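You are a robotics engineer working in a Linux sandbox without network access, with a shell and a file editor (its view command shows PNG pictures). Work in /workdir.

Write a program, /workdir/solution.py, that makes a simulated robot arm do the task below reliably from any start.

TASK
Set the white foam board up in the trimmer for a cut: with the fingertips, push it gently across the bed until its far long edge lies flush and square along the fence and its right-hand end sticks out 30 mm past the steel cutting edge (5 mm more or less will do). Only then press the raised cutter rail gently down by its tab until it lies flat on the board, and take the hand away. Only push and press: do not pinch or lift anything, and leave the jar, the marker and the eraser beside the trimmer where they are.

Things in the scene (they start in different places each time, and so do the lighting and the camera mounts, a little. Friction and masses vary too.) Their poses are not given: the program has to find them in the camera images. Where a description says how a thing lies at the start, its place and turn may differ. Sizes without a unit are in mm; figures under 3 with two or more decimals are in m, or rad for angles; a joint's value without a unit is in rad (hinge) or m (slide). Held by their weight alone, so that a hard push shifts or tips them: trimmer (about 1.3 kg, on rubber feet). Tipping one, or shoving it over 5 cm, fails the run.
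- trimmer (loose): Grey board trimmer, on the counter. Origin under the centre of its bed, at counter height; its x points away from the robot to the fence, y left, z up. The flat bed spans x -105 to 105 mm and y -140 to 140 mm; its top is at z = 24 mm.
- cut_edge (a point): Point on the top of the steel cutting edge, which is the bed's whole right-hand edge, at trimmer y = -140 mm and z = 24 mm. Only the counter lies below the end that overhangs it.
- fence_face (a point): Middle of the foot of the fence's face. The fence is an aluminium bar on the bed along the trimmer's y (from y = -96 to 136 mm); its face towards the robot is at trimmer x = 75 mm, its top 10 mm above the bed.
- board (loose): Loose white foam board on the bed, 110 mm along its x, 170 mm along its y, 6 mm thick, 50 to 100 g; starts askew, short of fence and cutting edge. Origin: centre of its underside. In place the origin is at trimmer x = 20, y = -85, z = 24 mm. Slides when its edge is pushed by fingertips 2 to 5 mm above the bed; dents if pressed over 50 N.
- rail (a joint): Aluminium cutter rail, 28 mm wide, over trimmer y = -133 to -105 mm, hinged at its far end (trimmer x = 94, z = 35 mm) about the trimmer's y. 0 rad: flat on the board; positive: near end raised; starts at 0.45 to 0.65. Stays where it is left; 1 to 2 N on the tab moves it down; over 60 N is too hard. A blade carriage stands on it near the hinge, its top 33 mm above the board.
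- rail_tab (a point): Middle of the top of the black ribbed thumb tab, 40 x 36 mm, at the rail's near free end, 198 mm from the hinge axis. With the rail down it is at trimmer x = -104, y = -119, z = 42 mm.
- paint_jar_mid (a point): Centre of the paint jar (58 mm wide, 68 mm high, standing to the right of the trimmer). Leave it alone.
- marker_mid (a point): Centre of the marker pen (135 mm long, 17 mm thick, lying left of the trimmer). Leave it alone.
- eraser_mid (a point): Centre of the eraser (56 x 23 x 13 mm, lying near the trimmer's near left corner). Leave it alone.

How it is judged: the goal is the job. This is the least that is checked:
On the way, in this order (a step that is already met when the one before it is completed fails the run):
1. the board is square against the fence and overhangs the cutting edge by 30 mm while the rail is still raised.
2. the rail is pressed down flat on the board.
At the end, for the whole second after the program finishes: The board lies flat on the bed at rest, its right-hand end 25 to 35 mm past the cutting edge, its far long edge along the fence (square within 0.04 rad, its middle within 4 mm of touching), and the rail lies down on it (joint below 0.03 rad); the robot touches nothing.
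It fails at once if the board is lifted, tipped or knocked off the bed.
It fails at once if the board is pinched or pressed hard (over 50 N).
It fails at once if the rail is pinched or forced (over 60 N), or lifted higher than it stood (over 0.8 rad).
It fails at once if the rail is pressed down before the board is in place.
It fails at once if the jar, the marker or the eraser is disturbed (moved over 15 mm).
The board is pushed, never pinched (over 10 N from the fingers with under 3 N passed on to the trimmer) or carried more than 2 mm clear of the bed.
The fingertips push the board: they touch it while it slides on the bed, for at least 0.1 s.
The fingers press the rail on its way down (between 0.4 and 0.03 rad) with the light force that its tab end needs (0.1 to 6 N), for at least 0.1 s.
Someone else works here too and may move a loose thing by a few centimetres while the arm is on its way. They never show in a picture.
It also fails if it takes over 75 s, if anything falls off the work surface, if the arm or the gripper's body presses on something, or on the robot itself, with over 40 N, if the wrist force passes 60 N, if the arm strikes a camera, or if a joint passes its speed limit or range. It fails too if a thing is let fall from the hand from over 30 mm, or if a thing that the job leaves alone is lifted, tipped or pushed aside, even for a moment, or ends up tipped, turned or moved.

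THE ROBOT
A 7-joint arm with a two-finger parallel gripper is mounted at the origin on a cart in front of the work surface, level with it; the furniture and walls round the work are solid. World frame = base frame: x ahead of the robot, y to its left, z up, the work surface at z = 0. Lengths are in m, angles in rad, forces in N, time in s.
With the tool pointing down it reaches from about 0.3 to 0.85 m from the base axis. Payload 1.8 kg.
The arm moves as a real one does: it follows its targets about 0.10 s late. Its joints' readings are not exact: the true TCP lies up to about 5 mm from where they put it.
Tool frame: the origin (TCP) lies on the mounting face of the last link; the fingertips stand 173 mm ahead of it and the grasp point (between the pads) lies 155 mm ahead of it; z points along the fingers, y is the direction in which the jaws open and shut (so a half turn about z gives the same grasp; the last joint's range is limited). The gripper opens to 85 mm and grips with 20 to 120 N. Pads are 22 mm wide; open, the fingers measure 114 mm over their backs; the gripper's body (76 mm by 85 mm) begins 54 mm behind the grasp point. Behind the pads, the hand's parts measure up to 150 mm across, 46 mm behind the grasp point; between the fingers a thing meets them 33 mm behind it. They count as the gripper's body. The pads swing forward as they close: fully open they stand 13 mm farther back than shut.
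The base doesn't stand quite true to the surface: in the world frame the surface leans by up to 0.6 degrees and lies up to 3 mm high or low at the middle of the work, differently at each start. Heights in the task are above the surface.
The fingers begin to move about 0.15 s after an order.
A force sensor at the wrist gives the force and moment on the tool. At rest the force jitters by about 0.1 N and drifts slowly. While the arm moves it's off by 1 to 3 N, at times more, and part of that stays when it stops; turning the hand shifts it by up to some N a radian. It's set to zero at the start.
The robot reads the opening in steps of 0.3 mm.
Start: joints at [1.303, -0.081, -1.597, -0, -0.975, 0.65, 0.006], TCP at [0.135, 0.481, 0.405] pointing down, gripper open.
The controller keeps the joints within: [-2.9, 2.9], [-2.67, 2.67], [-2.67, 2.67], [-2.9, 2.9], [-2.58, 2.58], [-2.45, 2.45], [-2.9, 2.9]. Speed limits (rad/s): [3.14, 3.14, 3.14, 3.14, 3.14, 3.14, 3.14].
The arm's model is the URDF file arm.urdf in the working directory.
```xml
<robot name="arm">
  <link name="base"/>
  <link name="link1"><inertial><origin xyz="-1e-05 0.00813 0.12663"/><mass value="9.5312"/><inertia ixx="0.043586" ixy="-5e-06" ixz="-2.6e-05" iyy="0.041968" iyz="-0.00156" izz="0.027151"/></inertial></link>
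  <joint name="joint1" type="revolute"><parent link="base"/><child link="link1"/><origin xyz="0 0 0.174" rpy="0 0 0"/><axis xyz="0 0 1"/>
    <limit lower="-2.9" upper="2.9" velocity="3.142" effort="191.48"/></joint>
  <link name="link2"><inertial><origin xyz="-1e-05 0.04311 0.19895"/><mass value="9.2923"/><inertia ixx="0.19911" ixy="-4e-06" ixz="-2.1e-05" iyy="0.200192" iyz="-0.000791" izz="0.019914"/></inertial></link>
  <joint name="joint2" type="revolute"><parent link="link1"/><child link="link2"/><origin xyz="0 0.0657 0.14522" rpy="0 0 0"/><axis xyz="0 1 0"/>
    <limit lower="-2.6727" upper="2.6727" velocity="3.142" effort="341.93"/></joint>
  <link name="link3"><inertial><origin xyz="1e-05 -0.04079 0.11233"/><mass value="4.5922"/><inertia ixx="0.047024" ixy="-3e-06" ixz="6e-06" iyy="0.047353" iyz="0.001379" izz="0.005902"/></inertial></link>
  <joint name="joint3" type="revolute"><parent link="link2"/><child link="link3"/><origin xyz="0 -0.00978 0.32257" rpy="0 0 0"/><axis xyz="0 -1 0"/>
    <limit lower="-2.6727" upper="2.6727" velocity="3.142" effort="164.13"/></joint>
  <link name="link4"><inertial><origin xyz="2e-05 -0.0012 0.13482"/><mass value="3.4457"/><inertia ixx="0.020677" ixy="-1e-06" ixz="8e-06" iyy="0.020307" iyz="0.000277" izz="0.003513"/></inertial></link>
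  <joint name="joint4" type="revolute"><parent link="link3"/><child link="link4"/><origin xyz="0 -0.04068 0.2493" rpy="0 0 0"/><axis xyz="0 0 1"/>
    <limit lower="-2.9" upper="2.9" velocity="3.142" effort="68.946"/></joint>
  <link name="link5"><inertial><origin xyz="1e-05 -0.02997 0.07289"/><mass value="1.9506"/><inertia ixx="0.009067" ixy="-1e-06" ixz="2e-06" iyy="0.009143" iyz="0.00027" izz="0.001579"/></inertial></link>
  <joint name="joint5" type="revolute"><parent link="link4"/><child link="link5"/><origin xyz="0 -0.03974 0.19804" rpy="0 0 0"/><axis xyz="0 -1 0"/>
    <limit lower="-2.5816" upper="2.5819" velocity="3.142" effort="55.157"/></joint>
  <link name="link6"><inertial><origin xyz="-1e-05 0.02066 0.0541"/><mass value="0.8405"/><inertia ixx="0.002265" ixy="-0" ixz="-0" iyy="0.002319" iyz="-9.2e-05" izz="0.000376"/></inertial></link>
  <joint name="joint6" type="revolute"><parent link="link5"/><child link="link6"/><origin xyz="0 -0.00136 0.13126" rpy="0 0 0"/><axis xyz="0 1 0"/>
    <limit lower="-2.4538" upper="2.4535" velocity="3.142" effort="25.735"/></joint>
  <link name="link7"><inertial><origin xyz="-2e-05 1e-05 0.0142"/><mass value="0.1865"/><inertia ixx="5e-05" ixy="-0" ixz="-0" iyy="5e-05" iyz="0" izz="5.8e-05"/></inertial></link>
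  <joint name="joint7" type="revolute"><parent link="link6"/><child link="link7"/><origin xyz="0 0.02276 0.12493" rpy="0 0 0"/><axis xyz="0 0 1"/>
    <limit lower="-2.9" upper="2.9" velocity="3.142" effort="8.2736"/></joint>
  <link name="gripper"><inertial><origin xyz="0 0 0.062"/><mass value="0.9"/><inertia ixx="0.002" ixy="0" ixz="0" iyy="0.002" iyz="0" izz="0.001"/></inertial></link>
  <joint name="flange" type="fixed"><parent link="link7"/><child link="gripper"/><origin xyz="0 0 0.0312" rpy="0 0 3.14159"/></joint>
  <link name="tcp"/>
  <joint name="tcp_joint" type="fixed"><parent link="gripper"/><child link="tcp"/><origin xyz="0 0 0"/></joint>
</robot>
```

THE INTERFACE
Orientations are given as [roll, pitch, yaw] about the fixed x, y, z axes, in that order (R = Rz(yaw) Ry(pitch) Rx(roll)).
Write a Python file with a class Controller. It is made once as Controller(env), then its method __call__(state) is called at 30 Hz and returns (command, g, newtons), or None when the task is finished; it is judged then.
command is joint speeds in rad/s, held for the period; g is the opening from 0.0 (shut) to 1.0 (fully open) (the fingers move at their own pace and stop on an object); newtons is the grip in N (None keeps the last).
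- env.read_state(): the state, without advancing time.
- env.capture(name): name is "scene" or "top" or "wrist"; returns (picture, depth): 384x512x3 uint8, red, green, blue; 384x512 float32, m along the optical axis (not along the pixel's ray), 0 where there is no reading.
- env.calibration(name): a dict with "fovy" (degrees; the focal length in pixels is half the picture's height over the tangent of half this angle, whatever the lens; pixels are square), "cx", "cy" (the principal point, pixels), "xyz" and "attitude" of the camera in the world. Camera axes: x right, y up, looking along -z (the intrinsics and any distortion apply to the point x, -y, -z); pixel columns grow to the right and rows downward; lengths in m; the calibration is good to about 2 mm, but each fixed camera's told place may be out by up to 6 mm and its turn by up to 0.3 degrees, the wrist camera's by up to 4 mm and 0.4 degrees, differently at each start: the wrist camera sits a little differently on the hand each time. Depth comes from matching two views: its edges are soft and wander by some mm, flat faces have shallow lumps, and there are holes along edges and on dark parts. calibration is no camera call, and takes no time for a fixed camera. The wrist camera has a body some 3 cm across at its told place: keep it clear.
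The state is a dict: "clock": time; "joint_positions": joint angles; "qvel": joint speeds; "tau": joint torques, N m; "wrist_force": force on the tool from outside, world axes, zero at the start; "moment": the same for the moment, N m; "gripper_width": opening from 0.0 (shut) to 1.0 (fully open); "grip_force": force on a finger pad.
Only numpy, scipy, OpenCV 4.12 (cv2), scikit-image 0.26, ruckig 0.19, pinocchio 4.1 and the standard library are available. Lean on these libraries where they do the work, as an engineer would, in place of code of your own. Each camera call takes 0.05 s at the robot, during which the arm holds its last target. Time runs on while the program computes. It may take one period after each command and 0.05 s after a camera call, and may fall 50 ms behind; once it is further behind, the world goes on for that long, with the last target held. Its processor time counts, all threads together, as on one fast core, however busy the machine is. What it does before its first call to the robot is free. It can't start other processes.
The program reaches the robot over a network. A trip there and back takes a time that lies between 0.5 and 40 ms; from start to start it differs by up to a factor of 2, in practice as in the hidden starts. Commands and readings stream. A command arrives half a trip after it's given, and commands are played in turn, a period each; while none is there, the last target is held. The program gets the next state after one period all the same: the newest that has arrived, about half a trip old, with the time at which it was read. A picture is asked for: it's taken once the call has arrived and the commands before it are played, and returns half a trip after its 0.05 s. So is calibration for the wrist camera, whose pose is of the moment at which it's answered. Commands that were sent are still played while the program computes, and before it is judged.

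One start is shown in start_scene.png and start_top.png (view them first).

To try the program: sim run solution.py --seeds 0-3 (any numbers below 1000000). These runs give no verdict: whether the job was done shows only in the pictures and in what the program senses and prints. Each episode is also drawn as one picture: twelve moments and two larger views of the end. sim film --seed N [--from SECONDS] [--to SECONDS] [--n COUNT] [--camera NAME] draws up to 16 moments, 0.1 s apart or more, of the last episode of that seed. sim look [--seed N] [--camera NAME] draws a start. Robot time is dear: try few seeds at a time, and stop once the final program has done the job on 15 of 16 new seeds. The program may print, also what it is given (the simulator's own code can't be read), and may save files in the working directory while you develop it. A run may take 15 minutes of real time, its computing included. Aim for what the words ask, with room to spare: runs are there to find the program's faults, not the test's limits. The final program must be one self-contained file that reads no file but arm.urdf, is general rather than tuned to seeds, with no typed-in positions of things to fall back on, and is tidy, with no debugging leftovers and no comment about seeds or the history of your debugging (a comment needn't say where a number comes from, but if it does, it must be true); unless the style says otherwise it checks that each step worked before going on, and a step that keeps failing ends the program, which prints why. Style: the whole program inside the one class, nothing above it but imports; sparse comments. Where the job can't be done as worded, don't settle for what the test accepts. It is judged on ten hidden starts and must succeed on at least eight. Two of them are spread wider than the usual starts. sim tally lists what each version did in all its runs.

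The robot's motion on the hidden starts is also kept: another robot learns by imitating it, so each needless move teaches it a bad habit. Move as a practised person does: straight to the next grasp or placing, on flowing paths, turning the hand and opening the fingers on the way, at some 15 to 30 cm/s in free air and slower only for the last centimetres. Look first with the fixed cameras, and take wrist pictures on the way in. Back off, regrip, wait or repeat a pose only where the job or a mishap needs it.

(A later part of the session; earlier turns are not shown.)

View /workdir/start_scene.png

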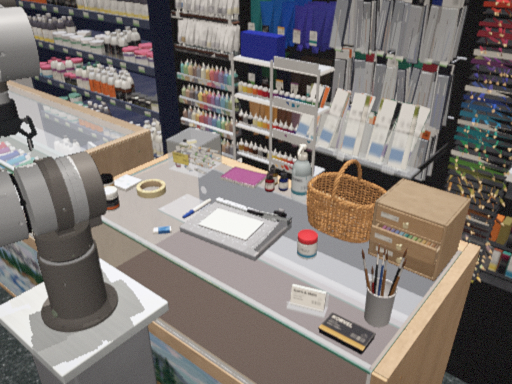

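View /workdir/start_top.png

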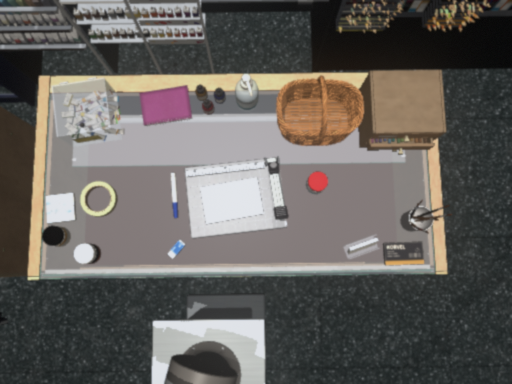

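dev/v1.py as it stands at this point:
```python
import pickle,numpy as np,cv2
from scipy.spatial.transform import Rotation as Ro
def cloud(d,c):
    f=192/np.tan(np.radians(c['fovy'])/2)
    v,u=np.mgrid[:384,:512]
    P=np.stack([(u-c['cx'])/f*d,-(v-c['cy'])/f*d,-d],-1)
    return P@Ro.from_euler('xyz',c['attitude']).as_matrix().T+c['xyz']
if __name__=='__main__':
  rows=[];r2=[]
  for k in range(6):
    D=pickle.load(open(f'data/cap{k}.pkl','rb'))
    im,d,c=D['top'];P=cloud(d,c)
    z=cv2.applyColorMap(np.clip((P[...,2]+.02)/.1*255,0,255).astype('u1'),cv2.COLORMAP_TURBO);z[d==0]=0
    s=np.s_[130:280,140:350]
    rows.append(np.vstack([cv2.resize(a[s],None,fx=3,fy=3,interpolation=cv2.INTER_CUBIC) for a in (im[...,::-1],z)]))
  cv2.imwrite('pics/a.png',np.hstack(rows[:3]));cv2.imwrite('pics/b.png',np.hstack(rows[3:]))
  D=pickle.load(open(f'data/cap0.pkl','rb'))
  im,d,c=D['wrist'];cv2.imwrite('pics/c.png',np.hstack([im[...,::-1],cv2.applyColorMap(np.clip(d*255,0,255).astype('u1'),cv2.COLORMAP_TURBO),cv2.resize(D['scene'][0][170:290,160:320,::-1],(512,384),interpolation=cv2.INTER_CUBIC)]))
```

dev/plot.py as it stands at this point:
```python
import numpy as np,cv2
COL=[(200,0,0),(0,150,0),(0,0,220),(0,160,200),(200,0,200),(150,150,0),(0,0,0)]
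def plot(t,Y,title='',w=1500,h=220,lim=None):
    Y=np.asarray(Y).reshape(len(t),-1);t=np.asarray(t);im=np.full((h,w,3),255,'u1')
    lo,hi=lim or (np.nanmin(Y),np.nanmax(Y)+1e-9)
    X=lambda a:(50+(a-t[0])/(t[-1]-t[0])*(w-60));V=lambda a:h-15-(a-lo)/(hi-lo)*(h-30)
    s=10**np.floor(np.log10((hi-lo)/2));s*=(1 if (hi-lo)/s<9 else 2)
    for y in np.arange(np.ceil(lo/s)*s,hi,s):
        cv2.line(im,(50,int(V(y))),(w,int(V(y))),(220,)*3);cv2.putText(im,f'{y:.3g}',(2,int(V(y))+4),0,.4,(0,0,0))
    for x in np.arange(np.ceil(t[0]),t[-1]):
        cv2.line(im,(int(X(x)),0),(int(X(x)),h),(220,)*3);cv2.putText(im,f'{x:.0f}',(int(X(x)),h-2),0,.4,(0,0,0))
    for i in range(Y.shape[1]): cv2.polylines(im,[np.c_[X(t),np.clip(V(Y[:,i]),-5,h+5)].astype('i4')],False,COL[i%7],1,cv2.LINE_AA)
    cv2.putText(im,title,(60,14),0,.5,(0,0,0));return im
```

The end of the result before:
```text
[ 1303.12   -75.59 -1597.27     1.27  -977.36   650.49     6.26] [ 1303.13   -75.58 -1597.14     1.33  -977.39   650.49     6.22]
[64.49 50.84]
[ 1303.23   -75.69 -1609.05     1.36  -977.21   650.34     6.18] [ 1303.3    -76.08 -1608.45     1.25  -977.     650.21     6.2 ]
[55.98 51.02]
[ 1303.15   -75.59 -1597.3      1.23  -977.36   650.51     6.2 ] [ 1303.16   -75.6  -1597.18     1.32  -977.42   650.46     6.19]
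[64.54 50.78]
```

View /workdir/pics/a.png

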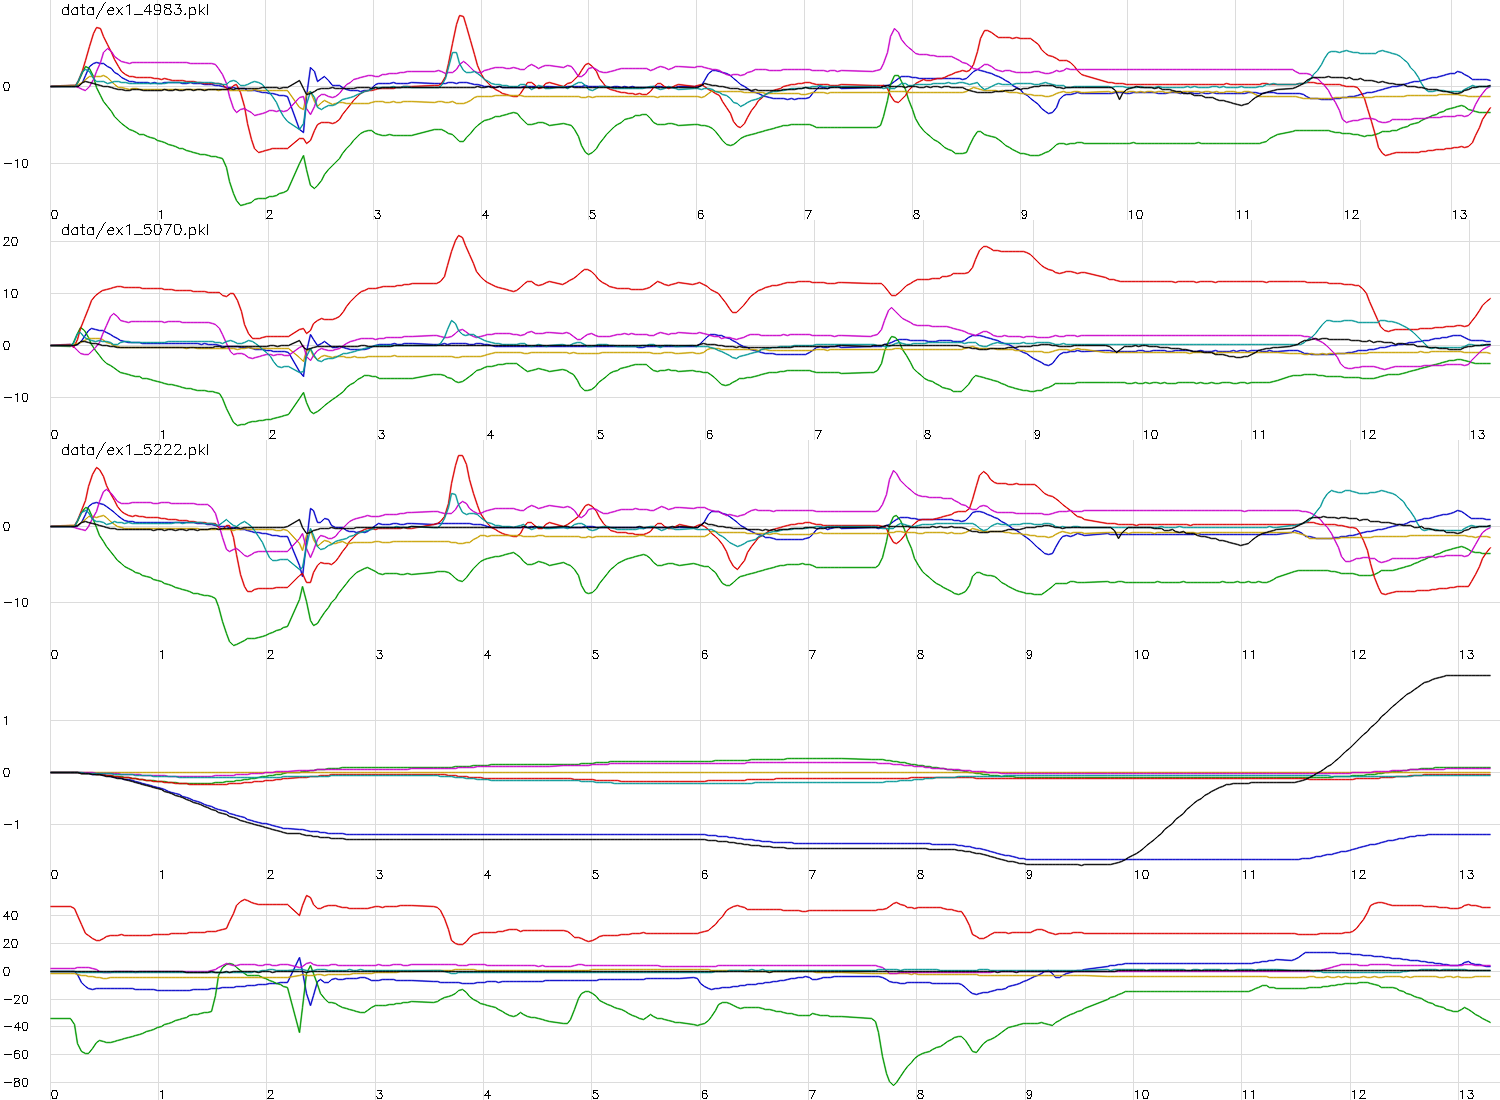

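```bash
cd /workdir; cat > dev/v4.py <<'E'
import pickle,numpy as np,cv2,glob
from v1 import cloud
from plot import plot
np.set_printoptions(precision=2,suppress=True,linewidth=160)
def plane(P,z0=None):
    P=P.reshape(-1,3)[::7];P=P[np.abs(P[:,2])<.02];A=np.c_[P[:,0]-.5,P[:,1],np.ones(len(P))];c=np.r_[0,0,np.median(P[:,2])]
    for g in (.01,.006,.004,.004):
        k=abs(P[:,2]-A@c)<g;c=np.linalg.lstsq(A[k],P[k,2],rcond=None)[0]
    return c,np.std((P[:,2]-A@c)[k])
for fn in sorted(glob.glob('data/ex1*')):
    D=pickle.load(open(fn,'rb'))
    for p in D['pics']:
        if p['c'] is None or p['n']=='scene' or (p['tag']=='start' and p['n']=='wrist'):continue
        P=cloud(p['d'],p['c']);P[p['d']==0]=9;c,s=plane(P);h=P[...,2]-c[0]*(P[...,0]-.5)-c[1]*P[...,1]-c[2]
        print(p['n'],p['tag'],c*1000,round(s*1000,2),np.array([np.median(h[abs(h-l)<.003]) for l in (.024,.03)])*1000, p['c']['xyz'])
        if p['tag']=='tab0':
            T=D['T'];x=(P[...,0]-T[0])*np.cos(T[2])+(P[...,1]-T[1])*np.sin(T[2]);y=-(P[...,0]-T[0])*np.sin(T[2])+(P[...,1]-T[1])*np.cos(T[2])
            im=np.full((500,1400,3),255,'u1')
            k=(abs(y+.119)<.012)&(h<.18)&(abs(x)<.15)
            for a,b in zip(x[k],h[k]): im[int(np.clip(499-b*2800,0,499)),int(350+a*2800*.8)]=0
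            k=(abs(x+.06)<.003)&(h<.18)&(abs(y+.05)<.12)
            for a,b in zip(y[k],h[k]): im[int(np.clip(490-b*2800,0,499)),int(900-a*2800)]=0
            cv2.imwrite('pics/a.png',np.hstack([im,cv2.resize(p['im'][...,::-1],(667,500))]))
E
python dev/v4.py
```

View /workdir/pics/a.png

```text
top start [ 9.21 -2.17 -1.91] 2.17 [24.15 29.64] [ 0.31 -0.13  1.45]
wrist h170 [ 6.98 -3.93  6.34] 0.82 [24.56 30.53] [0.52 0.15 0.32]
top h170 [ 7.87 -2.03 -1.82] 2.18 [24.42 29.67] [ 0.31 -0.13  1.45]
wrist h100 [ 5.6  -4.1   5.83] 0.76 [24.59 30.54] [0.52 0.15 0.25]
wrist h45 [ 5.71 -4.42  5.83] 0.75 [24.53 30.39] [0.52 0.15 0.19]
wrist mid [ 6.48 -4.46  6.2 ] 0.72 [24.54 30.54] [0.55 0.06 0.19]
top mid [ 9.25 -1.09 -2.01] 2.17 [23.99 29.96] [ 0.31 -0.13  1.45]
wrist tab [ 6.42 -6.59  6.03] 0.84 [24.67 30.53] [ 0.44 -0.08  0.36]
top tab [ 8.67 -1.95 -1.76] 2.19 [24.12 29.72] [ 0.31 -0.13  1.45]
wrist tab0 [11.17 -1.82  7.24] 0.86 [24.7  30.58] [ 0.48 -0.18  0.36]
wrist h170m [17.97 -2.99  6.82] 0.82 [24.63 30.57] [0.46 0.02 0.31]
top end [ 9.55 -1.36 -1.59] 2.2 [24.3 29.6] [ 0.31 -0.13  1.45]
top start [-5.04  9.31 -6.04] 2.16 [24.09 29.64] [ 0.34 -0.14  1.45]
wrist h170 [-6.59  5.26  2.96] 0.84 [24.57 30.56] [0.53 0.15 0.32]
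top h170 [-6.    8.67 -6.56] 2.13 [24.32 29.66] [ 0.34 -0.14  1.45]
wrist h100 [-7.82  5.02  2.58] 0.75 [24.6  30.56] [0.53 0.15 0.25]
wrist h45 [-7.69  4.72  2.65] 0.74 [24.55 30.35] [0.53 0.15 0.2 ]
wrist mid [-6.7   4.51  3.01] 0.69 [24.62 30.6 ] [0.56 0.06 0.2 ]
top mid [-5.6   8.45 -6.27] 2.21 [23.89 29.83] [ 0.34 -0.14  1.45]
wrist tab [-6.88  2.27  2.96] 0.87 [24.69 30.57] [ 0.46 -0.09  0.36]
top tab [-4.68  8.83 -6.03] 2.16 [23.94 29.57] [ 0.34 -0.14  1.45]
wrist tab0 [-2.12  7.05  3.81] 0.85 [24.71 30.64] [ 0.49 -0.18  0.36]
wrist h170m [4.84 4.53 3.7 ] 0.83 [24.61 30.55] [0.47 0.02 0.32]
top end [-4.27  8.44 -6.14] 2.17 [24.09 29.68] [ 0.34 -0.14  1.45]
top start [ 2.89 -4.39 -8.15] 2.18 [24.2  29.62] [ 0.31 -0.13  1.41]
wrist h170 [13.41 -4.61  0.88] 0.82 [24.41 30.31] [0.55 0.13 0.32]
top h170 [ 2.87 -3.74 -7.9 ] 2.16 [24.09 29.72] [ 0.31 -0.13  1.41]
wrist h100 [11.67 -4.59 -0.29] 0.75 [24.4  30.33] [0.55 0.13 0.25]
wrist h45 [11.94 -4.69 -0.69] 0.76 [24.38 30.28] [0.55 0.13 0.19]
wrist mid [12.48 -4.85 -0.61] 0.75 [24.37 30.31] [0.57 0.04 0.19]
top mid [ 1.87 -4.5  -8.36] 2.15 [23.97 29.7 ] [ 0.31 -0.13  1.41]
wrist tab [12.77 -6.95  1.05] 0.87 [24.49 30.33] [ 0.47 -0.1   0.36]
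top tab [ 2.51 -4.37 -7.96] 2.16 [23.88 29.32] [ 0.31 -0.13  1.41]
wrist tab0 [ 5.98 -8.9   0.27] 0.86 [24.54 30.38] [ 0.5  -0.2   0.36]
wrist h170m [ 6.77 -0.29  1.13] 0.81 [24.42 30.34] [ 0.49 -0.    0.31]
top end [ 1.95 -3.7  -7.94] 2.16 [24.12 29.61] [ 0.31 -0.13  1.41]
```

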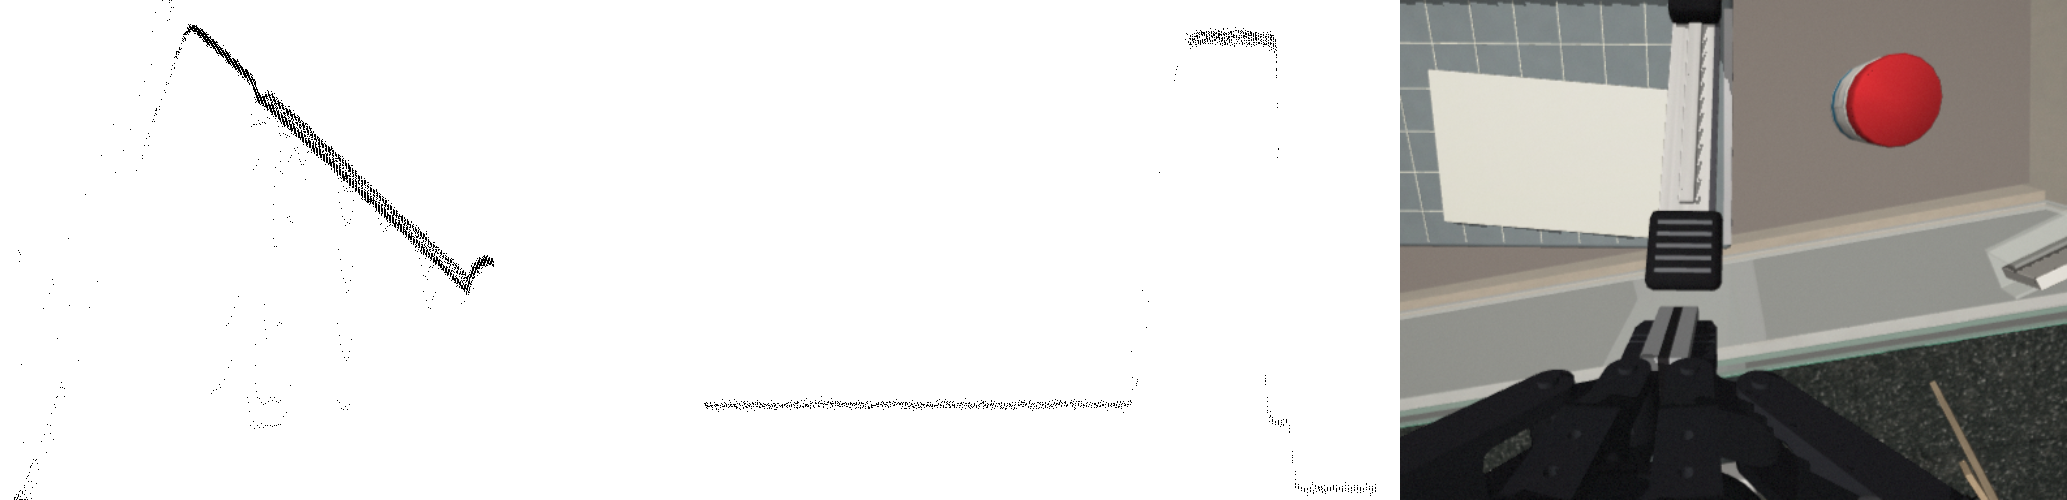

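```bash
cd /workdir; cat > solution.py <<'E'
from collections import deque
from types import SimpleNamespace

import cv2
import numpy as np
import pinocchio as pin
from scipy.interpolate import CubicHermiteSpline, PchipInterpolator
from scipy.spatial.transform import Rotation


class Controller:
    """Push the board to the fence, slide it along the fence, press the rail down.

    Everything is planned in the site frame: the world frame, tilted to lie in the counter.
    A thing's pose is (x, y, yaw). The hand's is (x, y, z, yaw) of the shut fingertips.
    """

    DT = 1 / 30
    TIP, STROKE = 0.173, 0.085
    PAD_HALF_WIDTH, PAD_THICKNESS = 0.011, 0.0075
    BED_HALF, BED_TOP = (0.105, 0.140), 0.024
    BOARD_HALF, BOARD_TOP = (0.055, 0.085), 0.030
    BOARD_GOAL = (0.020, -0.085)
    FENCE_X, FENCE_Y, FENCE_TOP = 0.075, (-0.096, 0.136), 0.034
    HINGE_X, HINGE_Z = 0.094, 0.035
    RAIL_Y, RAIL_HALF_WIDTH = -0.119, 0.014
    RAIL_RISE, TAB_RISE = 0.003, 0.007  # tops above the hinge axis, rail down
    PRESS_RADIUS = 0.207
    PUSH_HEIGHT = BED_TOP + 0.003
    PUSH_OPENING = 0.8
    STANDOFF = 0.010

    def __init__(self, env):
        self.env = env
        self.model = pin.buildModelFromUrdf("arm.urdf")
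        self.data = self.model.createData()
        self.tcp = self.model.getFrameId("tcp")
        self.site = pin.SE3.Identity()
        self.zero = 0.0  # the counter's height by the arm's readings
        self.opening = 1.0
        self.velocity = np.zeros(4)
        self.forces = deque(maxlen=15)
        self.history = deque(maxlen=12)
        self.job = self.run()

    def __call__(self, state):
        self.state = state
        self.forces.append(np.array(state["wrist_force"]))
        try:
            pose = next(self.job, None)
        except RuntimeError as error:
            print("Stopped:", error)
            return None
        return None if pose is None else (self.servo(pose), self.opening, 20.0)

    # The job

    def run(self):
        self.survey()
        yield from self.approach()
        yield from self.push_to_fence()
        yield from self.slide_along_fence()
        yield from self.go_over_tab()
        yield from self.press_rail()

    def approach(self):
        x, y, yaw = self.near_edge_stance()
        self.opening = self.PUSH_OPENING
        view = self.at(x - 0.005, y + 0.035, 0.155, yaw)
        heading = (self.at(x, y, 0.075, yaw) - view) * 1.2
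        yield from self.move([view], [self.pace(view, 0.23)], heading)
        self.locate_all(self.look())

    def near_edge_stance(self):
        x, y, yaw = self.board_on_bed()
        y_hand = max(y, -0.015)  # keeps the knuckles clear of the raised rail
        edge = x - self.BOARD_HALF[0] / np.cos(yaw) - (y_hand - y) * np.tan(yaw)
        reach = self.PUSH_OPENING * self.STROKE / 2 + self.PAD_THICKNESS
        return edge - reach * abs(np.tan(yaw)) - self.STANDOFF - self.PAD_HALF_WIDTH, y_hand, 0.0

    def push_to_fence(self):
        x, y, yaw = self.near_edge_stance()
        drop = self.retraction(self.PUSH_OPENING)
        above = self.at(x, y, self.BED_TOP + 0.012 - drop)
        down = np.array([0, 0, -0.022, 0])
        yield from self.move([above], [self.pace(above, 0.12)], down)
        if not (yield from self.creep(down, 0.022, 3.0)):
            raise RuntimeError("did not feel the bed")
        self.zero = self.measured()[2] + drop - self.BED_TOP
        self.refine_all(self.look())

        z = self.PUSH_HEIGHT - drop
        flush = self.FENCE_X - 2 * self.BOARD_HALF[0] - self.PAD_HALF_WIDTH
        ahead = self.along(0.015, 0)
        near = self.at(flush - 0.007, y, z)
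        yield from self.move([self.at(x + 0.003, y, z), near], [0.35, self.pace(near, 0.05)], ahead)
        if not (yield from self.creep(ahead, 0.018, 3.0)):
            raise RuntimeError("did not feel the fence")
        self.locate_board(self.look(), 0.04)

    def slide_along_fence(self):
        x0, y0, _ = self.local(self.trimmer, self.measured())
        x = x0 + self.PAD_HALF_WIDTH + self.BOARD_HALF[0] - 0.012
        edge = self.board_on_bed()[1] + self.BOARD_HALF[1]
        y = edge + self.PAD_THICKNESS + self.STANDOFF
        lifted = self.at(x0 - 0.004, y0 + 0.004, self.BOARD_TOP + 0.008)
        self.opening = self.PUSH_OPENING
        yield from self.move([lifted], [0.35], self.along(0.0, 0.05) + [0, 0, 0.04, 0])
        self.opening = 0.0
        over = self.at((x0 + x) / 2, (y0 + 2 * y) / 3, self.BOARD_TOP + 0.018)
        above = self.at(x, y + 0.003, self.BOARD_TOP + 0.006)
        landed = self.at(x, y, self.PUSH_HEIGHT)
        y_look = edge + self.PAD_THICKNESS - 0.018
        speed = self.along(0.002, -0.04)
        yield from self.move([over, above, landed, self.at(x + 0.001, y_look, self.PUSH_HEIGHT)],
                             [0.5, 0.4, 0.45, 0.9], speed)
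        view = self.look()
        self.board = self.shifted(self.board, self.along(0, -0.014))
        self.refine_all(view)
        y_end = self.local(self.trimmer, view.hand)[1] + self.BOARD_GOAL[1] - self.board_on_bed()[1]
        end = self.at(x + 0.006, y_end, self.PUSH_HEIGHT)
        yield from self.move([end, end], [self.pace(end, 0.06), 0.25])

    def go_over_tab(self):
        x, y, _ = self.local(self.trimmer, self.pose)
        tab_x, tab_z = self.tab(self.rail)
        path = [self.at(x - 0.003, y + 0.005, self.BOARD_TOP + 0.012),
                self.at((x + tab_x) / 2, -0.020, tab_z),
                self.at(tab_x, -0.075, tab_z + 0.032),
                self.at(tab_x, self.RAIL_Y, tab_z + 0.020)]
        yield from self.move(path, [0.3, 0.6, 0.4, 0.45], np.array([0, 0, -0.03, 0]))
        self.board = np.r_[self.place(self.trimmer, self.BOARD_GOAL), self.trimmer[2]]
        self.refine_all(self.look())

    def press_rail(self):
        angles = np.linspace(self.rail, 0.04, 6)
        path = [self.at(x, self.RAIL_Y, z) for x, z in map(self.tab, angles)]
        step = (angles[0] - angles[1]) * self.PRESS_RADIUS / 0.10
        down = np.array([0, 0, -0.02, 0])
        rest = np.median(self.forces, axis=0)
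        yield from self.move(path, [0.45, 1.2 * step, step, step, step, 1.5 * step], down)
        if not (yield from self.creep(down, 0.02, 5.0, rest)):
            raise RuntimeError("did not feel the rail land")
        away = self.pose + [0, 0, 0.09, 0]
        yield from self.move([away, away], [0.7, 0.15])
        self.refine_all(self.look())

    def tab(self, angle):
        """Where the fingertips stand (trimmer x, z) when their near edge is on the tab."""
        c, s = np.cos(angle), np.sin(angle)
        return (self.HINGE_X - self.PRESS_RADIUS * c + self.TAB_RISE * s + self.PAD_HALF_WIDTH,
                self.HINGE_Z + self.PRESS_RADIUS * s + self.TAB_RISE * c)

    def retraction(self, opening):
        """How far the fingertips stand back from where they are when shut."""
        swing = opening * self.STROKE / 2 - 0.0055
        return np.sqrt(0.0575 ** 2 - 0.0055 ** 2) - np.sqrt(0.0575 ** 2 - swing ** 2)

    # Frames

    @staticmethod
    def turn(yaw):
        return np.array([[np.cos(yaw), -np.sin(yaw)], [np.sin(yaw), np.cos(yaw)]])

    def place(self, frame, points):
        return np.asarray(points) @ self.turn(frame[2]).T + frame[:2]

    def local(self, frame, pose):
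        return np.r_[(pose[:2] - frame[:2]) @ self.turn(frame[2]), pose[-1] - frame[2]]

    def shifted(self, pose, by):
        return pose + [by[0], by[1], 0]

    def board_on_bed(self):
        return self.local(self.trimmer, self.board)

    def at(self, x, y, z, yaw=0.0):
        """The hand's pose for a place given in the trimmer's frame."""
        return np.r_[self.place(self.trimmer, (x, y)), z + self.zero, self.trimmer[2] + yaw]

    def along(self, x, y):
        return np.r_[self.turn(self.trimmer[2]) @ (x, y), 0, 0]

    # Motion

    def flange(self, q):
        pin.framesForwardKinematics(self.model, self.data, q)
        return self.data.oMf[self.tcp].copy()

    def measured(self, q=None):
        hand = self.site.actInv(self.flange(self.state["joint_positions"] if q is None else q))
        tip = hand.act(np.array([0, 0, self.TIP]))
        return np.r_[tip, np.arctan2(hand.rotation[1, 0], hand.rotation[0, 0])]

    def pace(self, goal, speed):
        return max(np.linalg.norm(goal[:3] - self.pose[:3]) / speed, 0.4)

    def move(self, poses, durations, end_velocity=0.0):
        """Flow through the poses, starting at the present velocity."""
        ticks = np.r_[0, np.cumsum(np.ceil(np.array(durations) / self.DT))]
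        times, knots = ticks * self.DT, np.vstack([self.pose, poses])
        slopes = PchipInterpolator(times, knots)(times, 1)
        slopes[0], slopes[-1] = self.velocity, end_velocity
        yield from CubicHermiteSpline(times, knots, slopes)(np.arange(1, ticks[-1] + 1) * self.DT)

    def creep(self, velocity, distance, newtons, rest=None):
        """Move slowly until something resists; returns whether anything did."""
        rest = np.median(self.forces, axis=0) if rest is None else rest
        speed = np.linalg.norm(velocity)
        for _ in range(int(distance / speed / self.DT)):
            yield self.pose + velocity * self.DT
            if min((rest - self.forces[i]) @ velocity[:3] / speed for i in (-1, -2)) > newtons:
                self.velocity = np.zeros(4)
                return True
        return False

    def servo(self, pose):
        """Joint speeds that reach the pose, trimmed for the joints' friction and sag."""
        turn = self.site.rotation @ pin.rpy.rpyToMatrix(np.pi, 0.0, pose[3])
        point = self.site.act(pose[:3]) - self.TIP * turn[:, 2]
        q = self.q.copy()
        for _ in range(2):
            now = self.flange(q)
            jac = pin.computeFrameJacobian(self.model, self.data, q, self.tcp, pin.LOCAL_WORLD_ALIGNED)
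            error = np.r_[point - now.translation, 0.2 * pin.log3(turn @ now.rotation.T)]
            error[3:] *= 5 if self.aligned else 1
            q += jac.T @ np.linalg.solve(jac @ jac.T + 1e-6 * np.eye(6), error)
        self.aligned = self.aligned or np.linalg.norm(error[3:]) < 1e-5

        # The arm follows after a dead time and a first-order lag.
        clock = self.state["clock"]
        elapsed = clock - self.history[-1][0]
        self.history.extend([(clock - min(elapsed, self.DT) + 1e-6, self.history[-1][1]), (clock, self.q)])
        times, targets = map(np.array, zip(*self.history))
        for t in clock - elapsed * np.array([0.75, 0.25]):
            target = np.array([np.interp(t - self.dead_time, times, joint) for joint in targets.T])
            self.expected += (target - self.expected) * (1 - np.exp(-elapsed / 2 / 0.051))
        trim = 4.0 * np.clip(self.expected - self.state["joint_positions"], -0.01, 0.01)
        if np.linalg.norm(self.forces[-1]) > 3:
            trim[:] = 0

        speeds = (q - self.q) / self.DT + trim
        self.velocity = (pose - self.pose) / self.DT
        self.pose, self.q = pose, q
        return speeds

    # Vision

    def survey(self):
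        """Find the counter, the trimmer and the board with the top camera."""
        self.lens = self.env.calibration("wrist")
        state = self.env.read_state()
        self.q = np.array(state["joint_positions"])
        self.mount = self.flange(self.q).actInv(self.camera_pose(self.lens))
        self.dead_time = 0.04 + state["clock"] - self.state["clock"]
        self.history.append((self.state["clock"] - self.DT, self.q))
        self.expected = self.q.copy()
        self.aligned = False

        picture, depth = self.env.capture("top")
        lens = self.env.calibration("top")
        camera = self.camera_pose(lens)
        view = self.make_view(depth, lens, camera)
        tilt, rise = self.fit_counter(view, 0.025)
        self.site = pin.SE3(tilt.T, np.array([0, 0, rise]))
        view = self.make_view(depth, lens, self.site.actInv(camera))
        self.pose = self.measured(self.q)
        self.mount_rise, self.levelled = 0.0, False

        self.trimmer = self.search(view, self.bed_evidence(view), self.BED_HALF, self.BED_TOP,
                                   np.array([0.57, 0.0, 0.0]), 0.3, 0.8, 0.006)
        white = picture.min(axis=2).astype(np.float32)
        white = np.clip((white - np.median(white)) / 255, 0, 1)
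        self.board = self.search(view, white, self.BOARD_HALF, self.BOARD_TOP, self.trimmer, 0.06, 0.5, 0.004)
        self.rail = self.rail_angle(view)

    def look(self):
        """A wrist view, levelled against the counter and the bed."""
        before = self.state
        _, depth = self.env.capture("wrist")
        delay = self.env.read_state()["clock"] - 0.05 - before["clock"]
        q = before["joint_positions"] + before["qvel"] * delay
        flange = self.site.actInv(self.flange(q))
        camera = flange * self.mount
        camera.translation -= np.array([0, 0, self.mount_rise])
        tilt, rise = self.fit_counter(self.make_view(depth, self.lens, camera), 0.016)
        foot = np.r_[camera.translation[:2], 0]
        rise = rise - (tilt @ foot)[2]
        camera = pin.SE3(tilt @ camera.rotation, camera.translation - [0, 0, rise])
        self.mount.rotation = flange.rotation.T @ camera.rotation
        self.mount_rise += rise
        if not self.levelled:
            self.zero, self.levelled = self.mount_rise, True
        view = self.make_view(depth, self.lens, camera)
        view.hand = self.measured(q)
        return view

    @staticmethod
    def camera_pose(lens):
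        optical = Rotation.from_euler("xyz", lens["attitude"]).as_matrix() * [1, -1, -1]
        return pin.SE3(optical, np.array(lens["xyz"]))

    @staticmethod
    def make_view(depth, lens, camera):
        rows, columns = depth.shape
        f = rows / 2 / np.tan(np.radians(lens["fovy"]) / 2)
        matrix = np.array([[f, 0, lens["cx"]], [0, f, lens["cy"]], [0, 0, 1]])
        rays = (camera.rotation @ np.linalg.inv(matrix)).astype(np.float32)
        eye = camera.translation.copy()
        depth = cv2.medianBlur(depth, 3)
        depth[depth <= 0] = np.nan
        u, v = np.arange(columns, dtype=np.float32), np.arange(rows, dtype=np.float32)[:, None]
        x, y, z = (depth * (a * u + b * v + c) + np.float32(e) for (a, b, c), e in zip(rays, eye))
        cloud = np.stack([axis[::4, ::4].ravel() for axis in (x, y, z)], axis=1).astype(float)
        return SimpleNamespace(height=z, cloud=cloud[np.isfinite(cloud[:, 2])], eye=eye,
                               projection=matrix @ camera.rotation.T)

    @staticmethod
    def sample(view, image, points):
        pixels = (points - view.eye) @ view.projection.T
        pixels = (pixels[..., :2] / pixels[..., 2:]).astype(np.float32)
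        return cv2.remap(image, pixels, None, cv2.INTER_LINEAR, borderValue=np.nan)

    def fit_counter(self, view, gate):
        """The rotation that levels the view, and the counter's height at the origin."""
        x, y, z = view.cloud.T
        centre = view.cloud[:, :2].mean(axis=0)
        terms = np.c_[x, y, np.ones_like(x)]
        low = np.abs(z) < gate
        plane, levels = np.zeros(3), np.array([0.0, self.BED_TOP, self.BOARD_TOP])
        if low.mean() > 0.08:
            plane[2] = np.median(z[low])
            for width in (0.010, 0.005):
                near = np.abs(z - terms @ plane) < width
                plane = np.linalg.lstsq(terms[near], z[near], rcond=None)[0]
        for _ in range(2):
            height = z - terms @ plane
            error = height - levels[np.abs(height[:, None] - levels).argmin(axis=1)]
            near = np.abs(error) < 0.003
            plane += np.linalg.lstsq(terms[near], error[near], rcond=None)[0]
        return pin.exp3(np.array([-plane[1], plane[0], 0.0])), plane[2]

    def bed_evidence(self, view):
        z = view.height
        return ((z > 0.016) & (z < 0.042)).astype(np.float32) - (z < 0.010)

    def search(self, view, evidence, half, top, guess, reach, swing, cell):
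        """The pose near the guess at which a rectangle best matches the evidence."""
        radius = int((np.hypot(*half) + 0.015) / cell)
        shift = int(reach / cell)
        steps = np.arange(-radius - shift, radius + shift + 1) * cell
        grid = np.stack(np.meshgrid(steps, steps, indexing="ij"), axis=-1)
        plan = self.sample(view, evidence, np.dstack([grid + guess[:2], np.full(grid.shape[:2], top)]))
        plan = np.nan_to_num(plan)
        core = grid[shift:-shift, shift:-shift]
        stray = 10 * np.linalg.norm(grid[radius:-radius, radius:-radius], axis=-1)
        best, pose = -np.inf, None
        for yaw in guess[2] + np.arange(-swing, swing + 0.01, 0.05):
            outside = (np.abs(core @ self.turn(yaw)) - half).max(axis=-1)
            template = np.clip(-2 * outside / cell, -1, 1) * (np.abs(outside) < 0.016)
            scores = cv2.matchTemplate(plan, template.astype(np.float32), cv2.TM_CCORR) - stray
            i, j = np.unravel_index(scores.argmax(), scores.shape)
            if scores[i, j] > best:
                best, pose = scores[i, j], np.r_[guess[:2] + (np.array([i, j]) - shift) * cell, yaw]
        return pose

    @staticmethod
    def edge(start, end, thickness):
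        """Rows of (point, outward normal, thickness) along a top edge that runs anticlockwise."""
        start, end = np.array(start), np.array(end)
        length = np.linalg.norm(end - start)
        points = np.linspace(start, end, int(length / 0.004))[2:-2]
        normal = np.array([end[1] - start[1], start[0] - end[0]])
        return np.c_[points, np.tile(np.r_[normal / np.linalg.norm(normal), thickness], (len(points), 1))]

    def outline(self, half, top, thickness):
        x, y = half
        corners = [(-x, -y, top), (x, -y, top), (x, y, top), (-x, y, top)]
        return np.vstack([self.edge(corners[i - 1], corners[i], thickness) for i in range(4)])

    def trimmer_edges(self):
        c, s = np.cos(self.rail), np.sin(self.rail)
        (x0, z0), (x1, z1) = [(self.HINGE_X - r * c + self.RAIL_RISE * s, self.HINGE_Z + r * s + self.RAIL_RISE * c)
                              for r in (0.070, 0.175)]
        right, left = self.RAIL_Y - self.RAIL_HALF_WIDTH, self.RAIL_Y + self.RAIL_HALF_WIDTH
        return np.vstack([
            self.outline(self.BED_HALF, self.BED_TOP, 0.020),
            self.edge((self.FENCE_X, self.FENCE_Y[1], self.FENCE_TOP),
                      (self.FENCE_X, self.FENCE_Y[0], self.FENCE_TOP), 0.010),
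            self.edge((x0, left, z0), (x1, left, z1), 0.006),
            self.edge((x1, right, z1), (x0, right, z0), 0.006)])

    def fit(self, view, edges, pose):
        """Move the pose so that the edges lie on the steps in the height picture."""
        top, thickness = edges[:, 2], edges[:, 5]
        offsets = np.linspace(-0.009, 0.009, 25)
        pose = pose.copy()
        for _ in range(3):
            points, normals = self.place(pose, edges[:, :2]), edges[:, 3:5] @ self.turn(pose[2]).T
            # A side face turned to the camera widens the step.
            side = thickness * np.maximum(((view.eye[:2] - points) * normals).sum(axis=1), 0) / (view.eye[2] - top)
            across = points[:, None] + normals[:, None] * (offsets + side[:, None] / 2)[..., None]
            z = self.sample(view, view.height, np.dstack([across, np.tile(top[:, None], len(offsets))]))
            inner, outer = z[:, :3].mean(axis=1), z[:, -3:].mean(axis=1)
            seen = ((np.abs(inner - top) < 0.003) & (inner - outer > 0.0045)
                    & (np.isnan(z).sum(axis=1) < 6) & ~(z > top[:, None] + 0.004).any(axis=1))
            drop = (inner - outer)[seen]
            share = np.nan_to_num((z[seen] - outer[seen, None]) / drop[:, None], nan=0.5)
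            error = (share.sum(axis=1) - len(offsets) / 2) * (offsets[1] - offsets[0])
            error -= side[seen] * np.maximum(1 - thickness[seen] / drop, 0) / 2
            arm, normals = points[seen] - pose[:2], normals[seen]
            jac = np.c_[normals, arm[:, 0] * normals[:, 1] - arm[:, 1] * normals[:, 0]]
            step, weights = np.zeros(3), np.ones(len(error))
            for _ in range(4):
                step = np.linalg.solve(jac.T * weights @ jac + np.diag([1, 1, 0.003]), jac.T * weights @ error)
                weights = 1 / (1 + ((error - jac @ step) / 0.0015) ** 2)
            pose += step
        self.dbg = (edges[seen], error - jac @ step)
        return pose, weights @ edges[seen, 3:5] ** 2

    def rail_angle(self, view):
        x, y = ((view.cloud[:, :2] - self.trimmer[:2]) @ self.turn(self.trimmer[2])).T
        out, up = self.HINGE_X - x, view.cloud[:, 2] - self.HINGE_Z
        radius = np.hypot(out, up)
        on = (np.abs(y - self.RAIL_Y) < 0.010) & (radius > 0.08) & (radius < 0.17) & (up > -0.002) & (up < out)
        if on.sum() < 5:
            return None
        return np.median(np.arctan2(up[on], out[on]) - self.RAIL_RISE / radius[on])

    def locate_all(self, view):
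        self.trimmer = self.search(view, self.bed_evidence(view), self.BED_HALF, self.BED_TOP,
                                   self.trimmer, 0.08, 0.4, 0.006)
        self.trimmer, seen = self.fit(view, self.trimmer_edges(), self.trimmer)
        self.locate_board(view, 0.09)

    def locate_board(self, view, reach):
        z = view.height
        evidence = (np.abs(z - self.BOARD_TOP) < 0.0025).astype(np.float32) - (z < self.BOARD_TOP - 0.0035)
        guess = self.search(view, evidence, self.BOARD_HALF, self.BOARD_TOP, self.board, reach, 0.4, 0.004)
        self.board, seen = self.fit(view, self.outline(self.BOARD_HALF, self.BOARD_TOP, 0.006), guess)

    def refine_all(self, view):
        self.rail = self.rail_angle(view) or self.rail
        self.trimmer, seen = self.fit(view, self.trimmer_edges(), self.trimmer)
        self.board, seen = self.fit(view, self.outline(self.BOARD_HALF, self.BOARD_TOP, 0.006), self.board)
E
cat > dev/off.py <<'E'
import pickle,numpy as np,cv2,glob,sys,time
sys.path.insert(0,'.')
from solution import Controller
np.set_printoptions(precision=2,suppress=True,linewidth=160)
class Env:
    def __init__(s,D): s.P={(p['n'],p['tag']):p for p in D['pics']};s.tag='start'
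    def capture(s,n): p=s.P[n,s.tag];s.st=p['b'];return p['im'],p['d'].copy()
    def calibration(s,n): p=s.P[n,'start'];s.st=p['e'];return p['c']
    def read_state(s): return s.st
def res(c):
    e,r=c.dbg;k=np.round(np.c_[e[:,3:5],e[:,5]*1000]).astype(int)
    return ' '.join(f"{tuple(map(int,u))}:{(m:=(k==u).all(1)).sum()}/{np.median(r[m])*1000:.1f}" for u in np.unique(k,axis=0))
for fn in sorted(glob.glob('data/ex1*')):
    D=pickle.load(open(fn,'rb'));e=Env(D);c=Controller(e);c.state=D['log'][0][0]
    t=time.process_time();c.survey();print('top',c.trimmer*1000,c.board_on_bed()*1000,c.rail,time.process_time()-t)
    f0=c.fit
    def f(*a):
        r=f0(*a);print('       ',r[1],res(c));return r
    c.fit=f
    for tag in ('mv','h170','h100','h45','mid','tab','tab0','h170m'):
        e.tag=tag;c.state=e.P['wrist',tag]['a'];t=time.process_time();v=c.look()
        (c.locate_all if tag in('mv','h170','tab0','h170m') else c.refine_all)(v)
        print(tag,c.trimmer*1000,c.board_on_bed()*1000,c.rail_angle(v),round(c.mount_rise*1000,1),round(time.process_time()-t,3))
E
OMP_NUM_THREADS=1 python dev/off.py
```

```text
top [ 492.  -48. -150.] [ -8.51   2.76 -50.  ] 0.6442961041178489 0.065447366
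        [49.52 40.29] (-1, 0, 10):18/0.2 (-1, 0, 20):35/-0.2 (0, 1, 20):45/0.0
        [6.32 8.03] (-1, 0, 6):8/-0.3 (0, 1, 6):11/0.1 (1, 0, 6):1/-0.5
mv [ 500.62  -45.22 -124.99] [ -16.11   -1.29 -188.76] None 8.1 0.044
        [53.3  37.16] (-1, 0, 10):24/0.3 (-1, 0, 20):35/-0.9 (0, 1, 20):43/0.0 (1, 0, 20):19/-1.7
        [25.75 15.71] (-1, 0, 6):32/-0.1 (0, 1, 6):18/-0.1 (1, 0, 6):1/-1.7
h170 [ 499.9   -43.37 -117.83] [ -12.71   -3.88 -126.13] None 8.3 0.041
        [23.21 39.93] (-1, 0, 10):17/0.4 (-1, 0, 20):11/-0.9 (0, 1, 20):43/-0.0 (1, 0, 20):2/-2.6
        [14.93 13.29] (-1, 0, 6):17/0.1 (0, 1, 6):15/0.2
h100 [ 499.91  -43.89 -125.04] [ -11.86   -3.46 -115.69] None 8.3 0.011
        [12.02 41.04] (-1, 0, 10):8/0.4 (-1, 0, 20):6/-0.7 (0, 1, 20):43/0.0
        [ 4.72 11.33] (-1, 0, 6):5/-0.2 (0, 1, 6):12/-0.0
h45 [ 500.07  -44.22 -125.89] [ -11.63   -3.64 -113.71] None 8.1 0.011
        [22.35 14.78] (-1, 0, 10):24/-0.0 (0, 1, 20):15/0.1 (1, 0, 20):1/-1.9
        [16.66 21.64] (-1, 0, 6):12/-0.1 (0, 1, 6):23/0.1 (1, 0, 6):6/0.0
mid [ 499.4   -44.59 -127.34] [ -11.11   -3.7  -116.72] None 8.5 0.011
        [55.92 26.67] (-1, 0, 10):27/0.6 (-1, 0, 20):40/-0.3 (0, -1, 6):9/0.9 (0, 1, 6):22/0.3 (1, 0, 20):2/-2.8
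        [41.7  19.48] (-1, 0, 6):24/-0.0 (0, -1, 6):23/-0.0 (1, 0, 6):27/0.0
tab [ 499.07  -43.24 -122.96] [ -12.26   -5.68 -128.74] 0.6439009878517052 9.3 0.01
        [43.53 37.69] (-1, 0, 20):48/0.1 (0, -1, 6):22/0.5 (0, -1, 20):1/-2.3 (0, 1, 6):22/0.4
        [67.   16.71] (-1, 0, 6):38/-0.1 (0, 1, 6):20/-0.0 (1, 0, 6):38/0.1
tab0 [ 499.29  -46.65 -125.29] [ -12.67   -3.29 -125.19] 0.6432847407175097 9.7 0.04
        [60.54 38.03] (-1, 0, 10):33/0.3 (-1, 0, 20):34/-0.4 (0, 1, 20):42/0.0 (1, 0, 20):2/-3.1
        [33.42 19.85] (-1, 0, 6):21/-0.3 (0, 1, 6):23/-0.1 (1, 0, 6):18/-0.6
h170m [ 498.41  -45.46 -125.82] [ -12.9    -2.38 -127.86] None 8.6 0.038
top [ 504.  -48. -150.] [ -7.91  -1.2  150.  ] 0.5623772855314512 0.05329018100000016
        [47.05 40.18] (-1, 0, 10):19/0.3 (-1, 0, 20):35/0.0 (0, 1, 20):45/0.0
        [5.27 5.03] (-1, 0, 6):8/-1.0 (0, 1, 6):9/-0.5 (1, 0, 6):3/-1.4
mv [ 506.73  -44.82 -136.09] [-21.75  -2.71 -79.45] None 8.4 0.039
        [51.38 38.11] (-1, 0, 10):25/0.3 (-1, 0, 20):35/-0.6 (0, 1, 20):43/0.1 (1, 0, 20):9/-2.0
        [24.06 19.79] (-1, 0, 6):28/0.1 (0, 1, 6):23/0.0 (1, 0, 6):1/0.2
h170 [ 507.8   -44.92 -130.26] [ -9.72  -8.18 119.12] None 8.7 0.037
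        [22.88 39.06] (-1, 0, 10):17/0.2 (-1, 0, 20):9/-0.8 (0, 1, 20):43/-0.0 (1, 0, 20):4/-2.7
        [12.44 17.65] (-1, 0, 6):14/0.0 (0, 1, 6):19/-0.1
h100 [ 507.94  -45.45 -133.81] [ -9.22  -8.13 104.42] None 8.7 0.009
        [11.83 40.95] (-1, 0, 10):8/0.7 (-1, 0, 20):7/-0.6 (0, 1, 20):43/0.0
        [ 1.   14.38] (-1, 0, 6):1/0.1 (0, 1, 6):15/0.0
h45 [ 508.12  -45.92 -135.75] [ -9.85  -8.08 108.03] None 8.5 0.009
        [23.11 35.75] (-1, 0, 10):23/-0.0 (0, 1, 20):37/-0.0 (1, 0, 20):2/-1.5
        [16.07 22.35] (-1, 0, 6):10/-0.2 (0, 1, 6):23/0.0 (1, 0, 6):8/-0.2
mid [ 507.66  -46.06 -132.94] [ -9.09  -8.11 101.67] None 9.3 0.009
        [59.   25.18] (-1, 0, 10):29/0.2 (-1, 0, 20):39/0.1 (0, -1, 6):13/1.5 (0, 1, 6):22/0.6
        [46.87 17.32] (-1, 0, 6):29/-0.2 (0, -1, 6):23/0.0 (1, 0, 6):26/-0.1
tab [ 506.18  -44.85 -135.83] [ -9.14  -8.76 114.26] 0.5523409061636038 10.1 0.009
        [61.83 32.97] (-1, 0, 10):24/0.3 (-1, 0, 20):49/-0.1 (0, -1, 6):22/0.8 (0, 1, 6):21/0.9
        [63.95 19.72] (-1, 0, 6):37/0.0 (0, -1, 6):2/-0.2 (0, 1, 6):23/0.2 (1, 0, 6):38/-0.0
tab0 [ 505.36  -41.15 -139.84] [ -9.73  -7.43 119.95] 0.5523575692575332 11.1 0.036
        [61.96 33.34] (-1, 0, 10):34/0.3 (-1, 0, 20):36/-0.3 (0, 1, 20):42/-0.1 (1, 0, 20):1/-3.2
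        [33.7  17.27] (-1, 0, 6):18/-0.1 (0, 1, 6):23/-0.1 (1, 0, 6):21/-0.1
h170m [ 511.56  -39.46 -134.52] [ -9.29  -7.55 113.62] None 9.4 0.035
top [ 522.  -66. -200.] [-31.36  -6.36 -50.  ] 0.6426625458268928 0.05030839899999995
        [50.14 39.53] (-1, 0, 10):24/0.5 (-1, 0, 20):35/-0.4 (0, 1, 20):46/0.0
        [13.87  9.21] (-1, 0, 6):13/-0.1 (0, 1, 6):11/-0.1 (1, 0, 6):4/-0.9
mv [ 530.71  -67.54 -187.86] [-33.76  -6.56 -86.59] None 9.8 0.041
        [52.66 38.4 ] (-1, 0, 10):29/1.2 (-1, 0, 20):50/-1.1 (0, 1, 20):43/0.0 (1, 0, 20):15/-3.2
        [22.36 20.68] (-1, 0, 6):34/-0.2 (0, 1, 6):23/-0.1 (1, 0, 6):1/-2.0
h170 [ 532.58  -67.92 -178.83] [-33.97  -7.09 -90.56] None 9.8 0.04
        [19.76 40.03] (-1, 0, 10):19/1.0 (-1, 0, 20):16/-2.2 (0, 1, 20):43/0.1 (1, 0, 20):2/-3.5
        [15.11 16.95] (-1, 0, 6):17/-0.1 (0, 1, 6):19/-0.0
h100 [ 532.77  -67.67 -181.39] [-32.85  -7.07 -70.51] None 9.2 0.011
        [11.14 41.2 ] (-1, 0, 10):10/0.5 (-1, 0, 20):6/-1.8 (0, 1, 20):44/0.0
        [ 2.51 15.34] (-1, 0, 6):3/0.2 (0, 1, 6):16/0.0
h45 [ 532.48  -67.64 -186.05] [-32.92  -7.04 -74.51] None 8.7 0.012
        [29.9  38.89] (-1, 0, 10):30/0.5 (-1, 0, 20):13/-2.3 (0, 1, 20):41/0.0
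        [27.23 20.89] (-1, 0, 6):16/-0.8 (0, 1, 6):23/0.0 (1, 0, 6):18/-0.7
mid [ 533.08  -68.86 -179.  ] [-33.86  -6.65 -85.33] None 8.7 0.01
        [50.52 20.94] (-1, 0, 10):28/0.8 (-1, 0, 20):39/-0.7 (0, -1, 6):1/1.9 (0, 1, 6):22/0.0 (1, 0, 20):5/-3.6
        [39.06 17.55] (-1, 0, 6):25/-0.1 (0, -1, 6):23/-0.2 (1, 0, 6):28/-0.1
tab [ 530.79  -67.21 -178.42] [ -33.44   -8.57 -105.23] 0.6490011474765893 9.5 0.009
        [34.11 24.73] (-1, 0, 20):47/-0.1 (0, -1, 6):22/0.4 (0, -1, 20):9/-1.4 (0, 1, 6):1/1.6
        [53.36 19.82] (-1, 0, 6):35/0.4 (0, 1, 6):23/-0.2 (1, 0, 6):38/0.3
tab0 [ 528.12  -66.63 -192.29] [-35.65  -8.48 -74.87] 0.6487351102480143 9.9 0.035
        [55.43 35.3 ] (-1, 0, 10):35/0.7 (-1, 0, 20):37/-0.8 (0, 1, 20):42/-0.0 (1, 0, 20):2/-3.1
        [34.23 18.41] (-1, 0, 6):22/-0.3 (0, 1, 6):23/0.0 (1, 0, 6):20/-0.3
h170m [ 531.53  -61.99 -182.25] [-33.99  -6.13 -72.27] None 9.2 0.035
```

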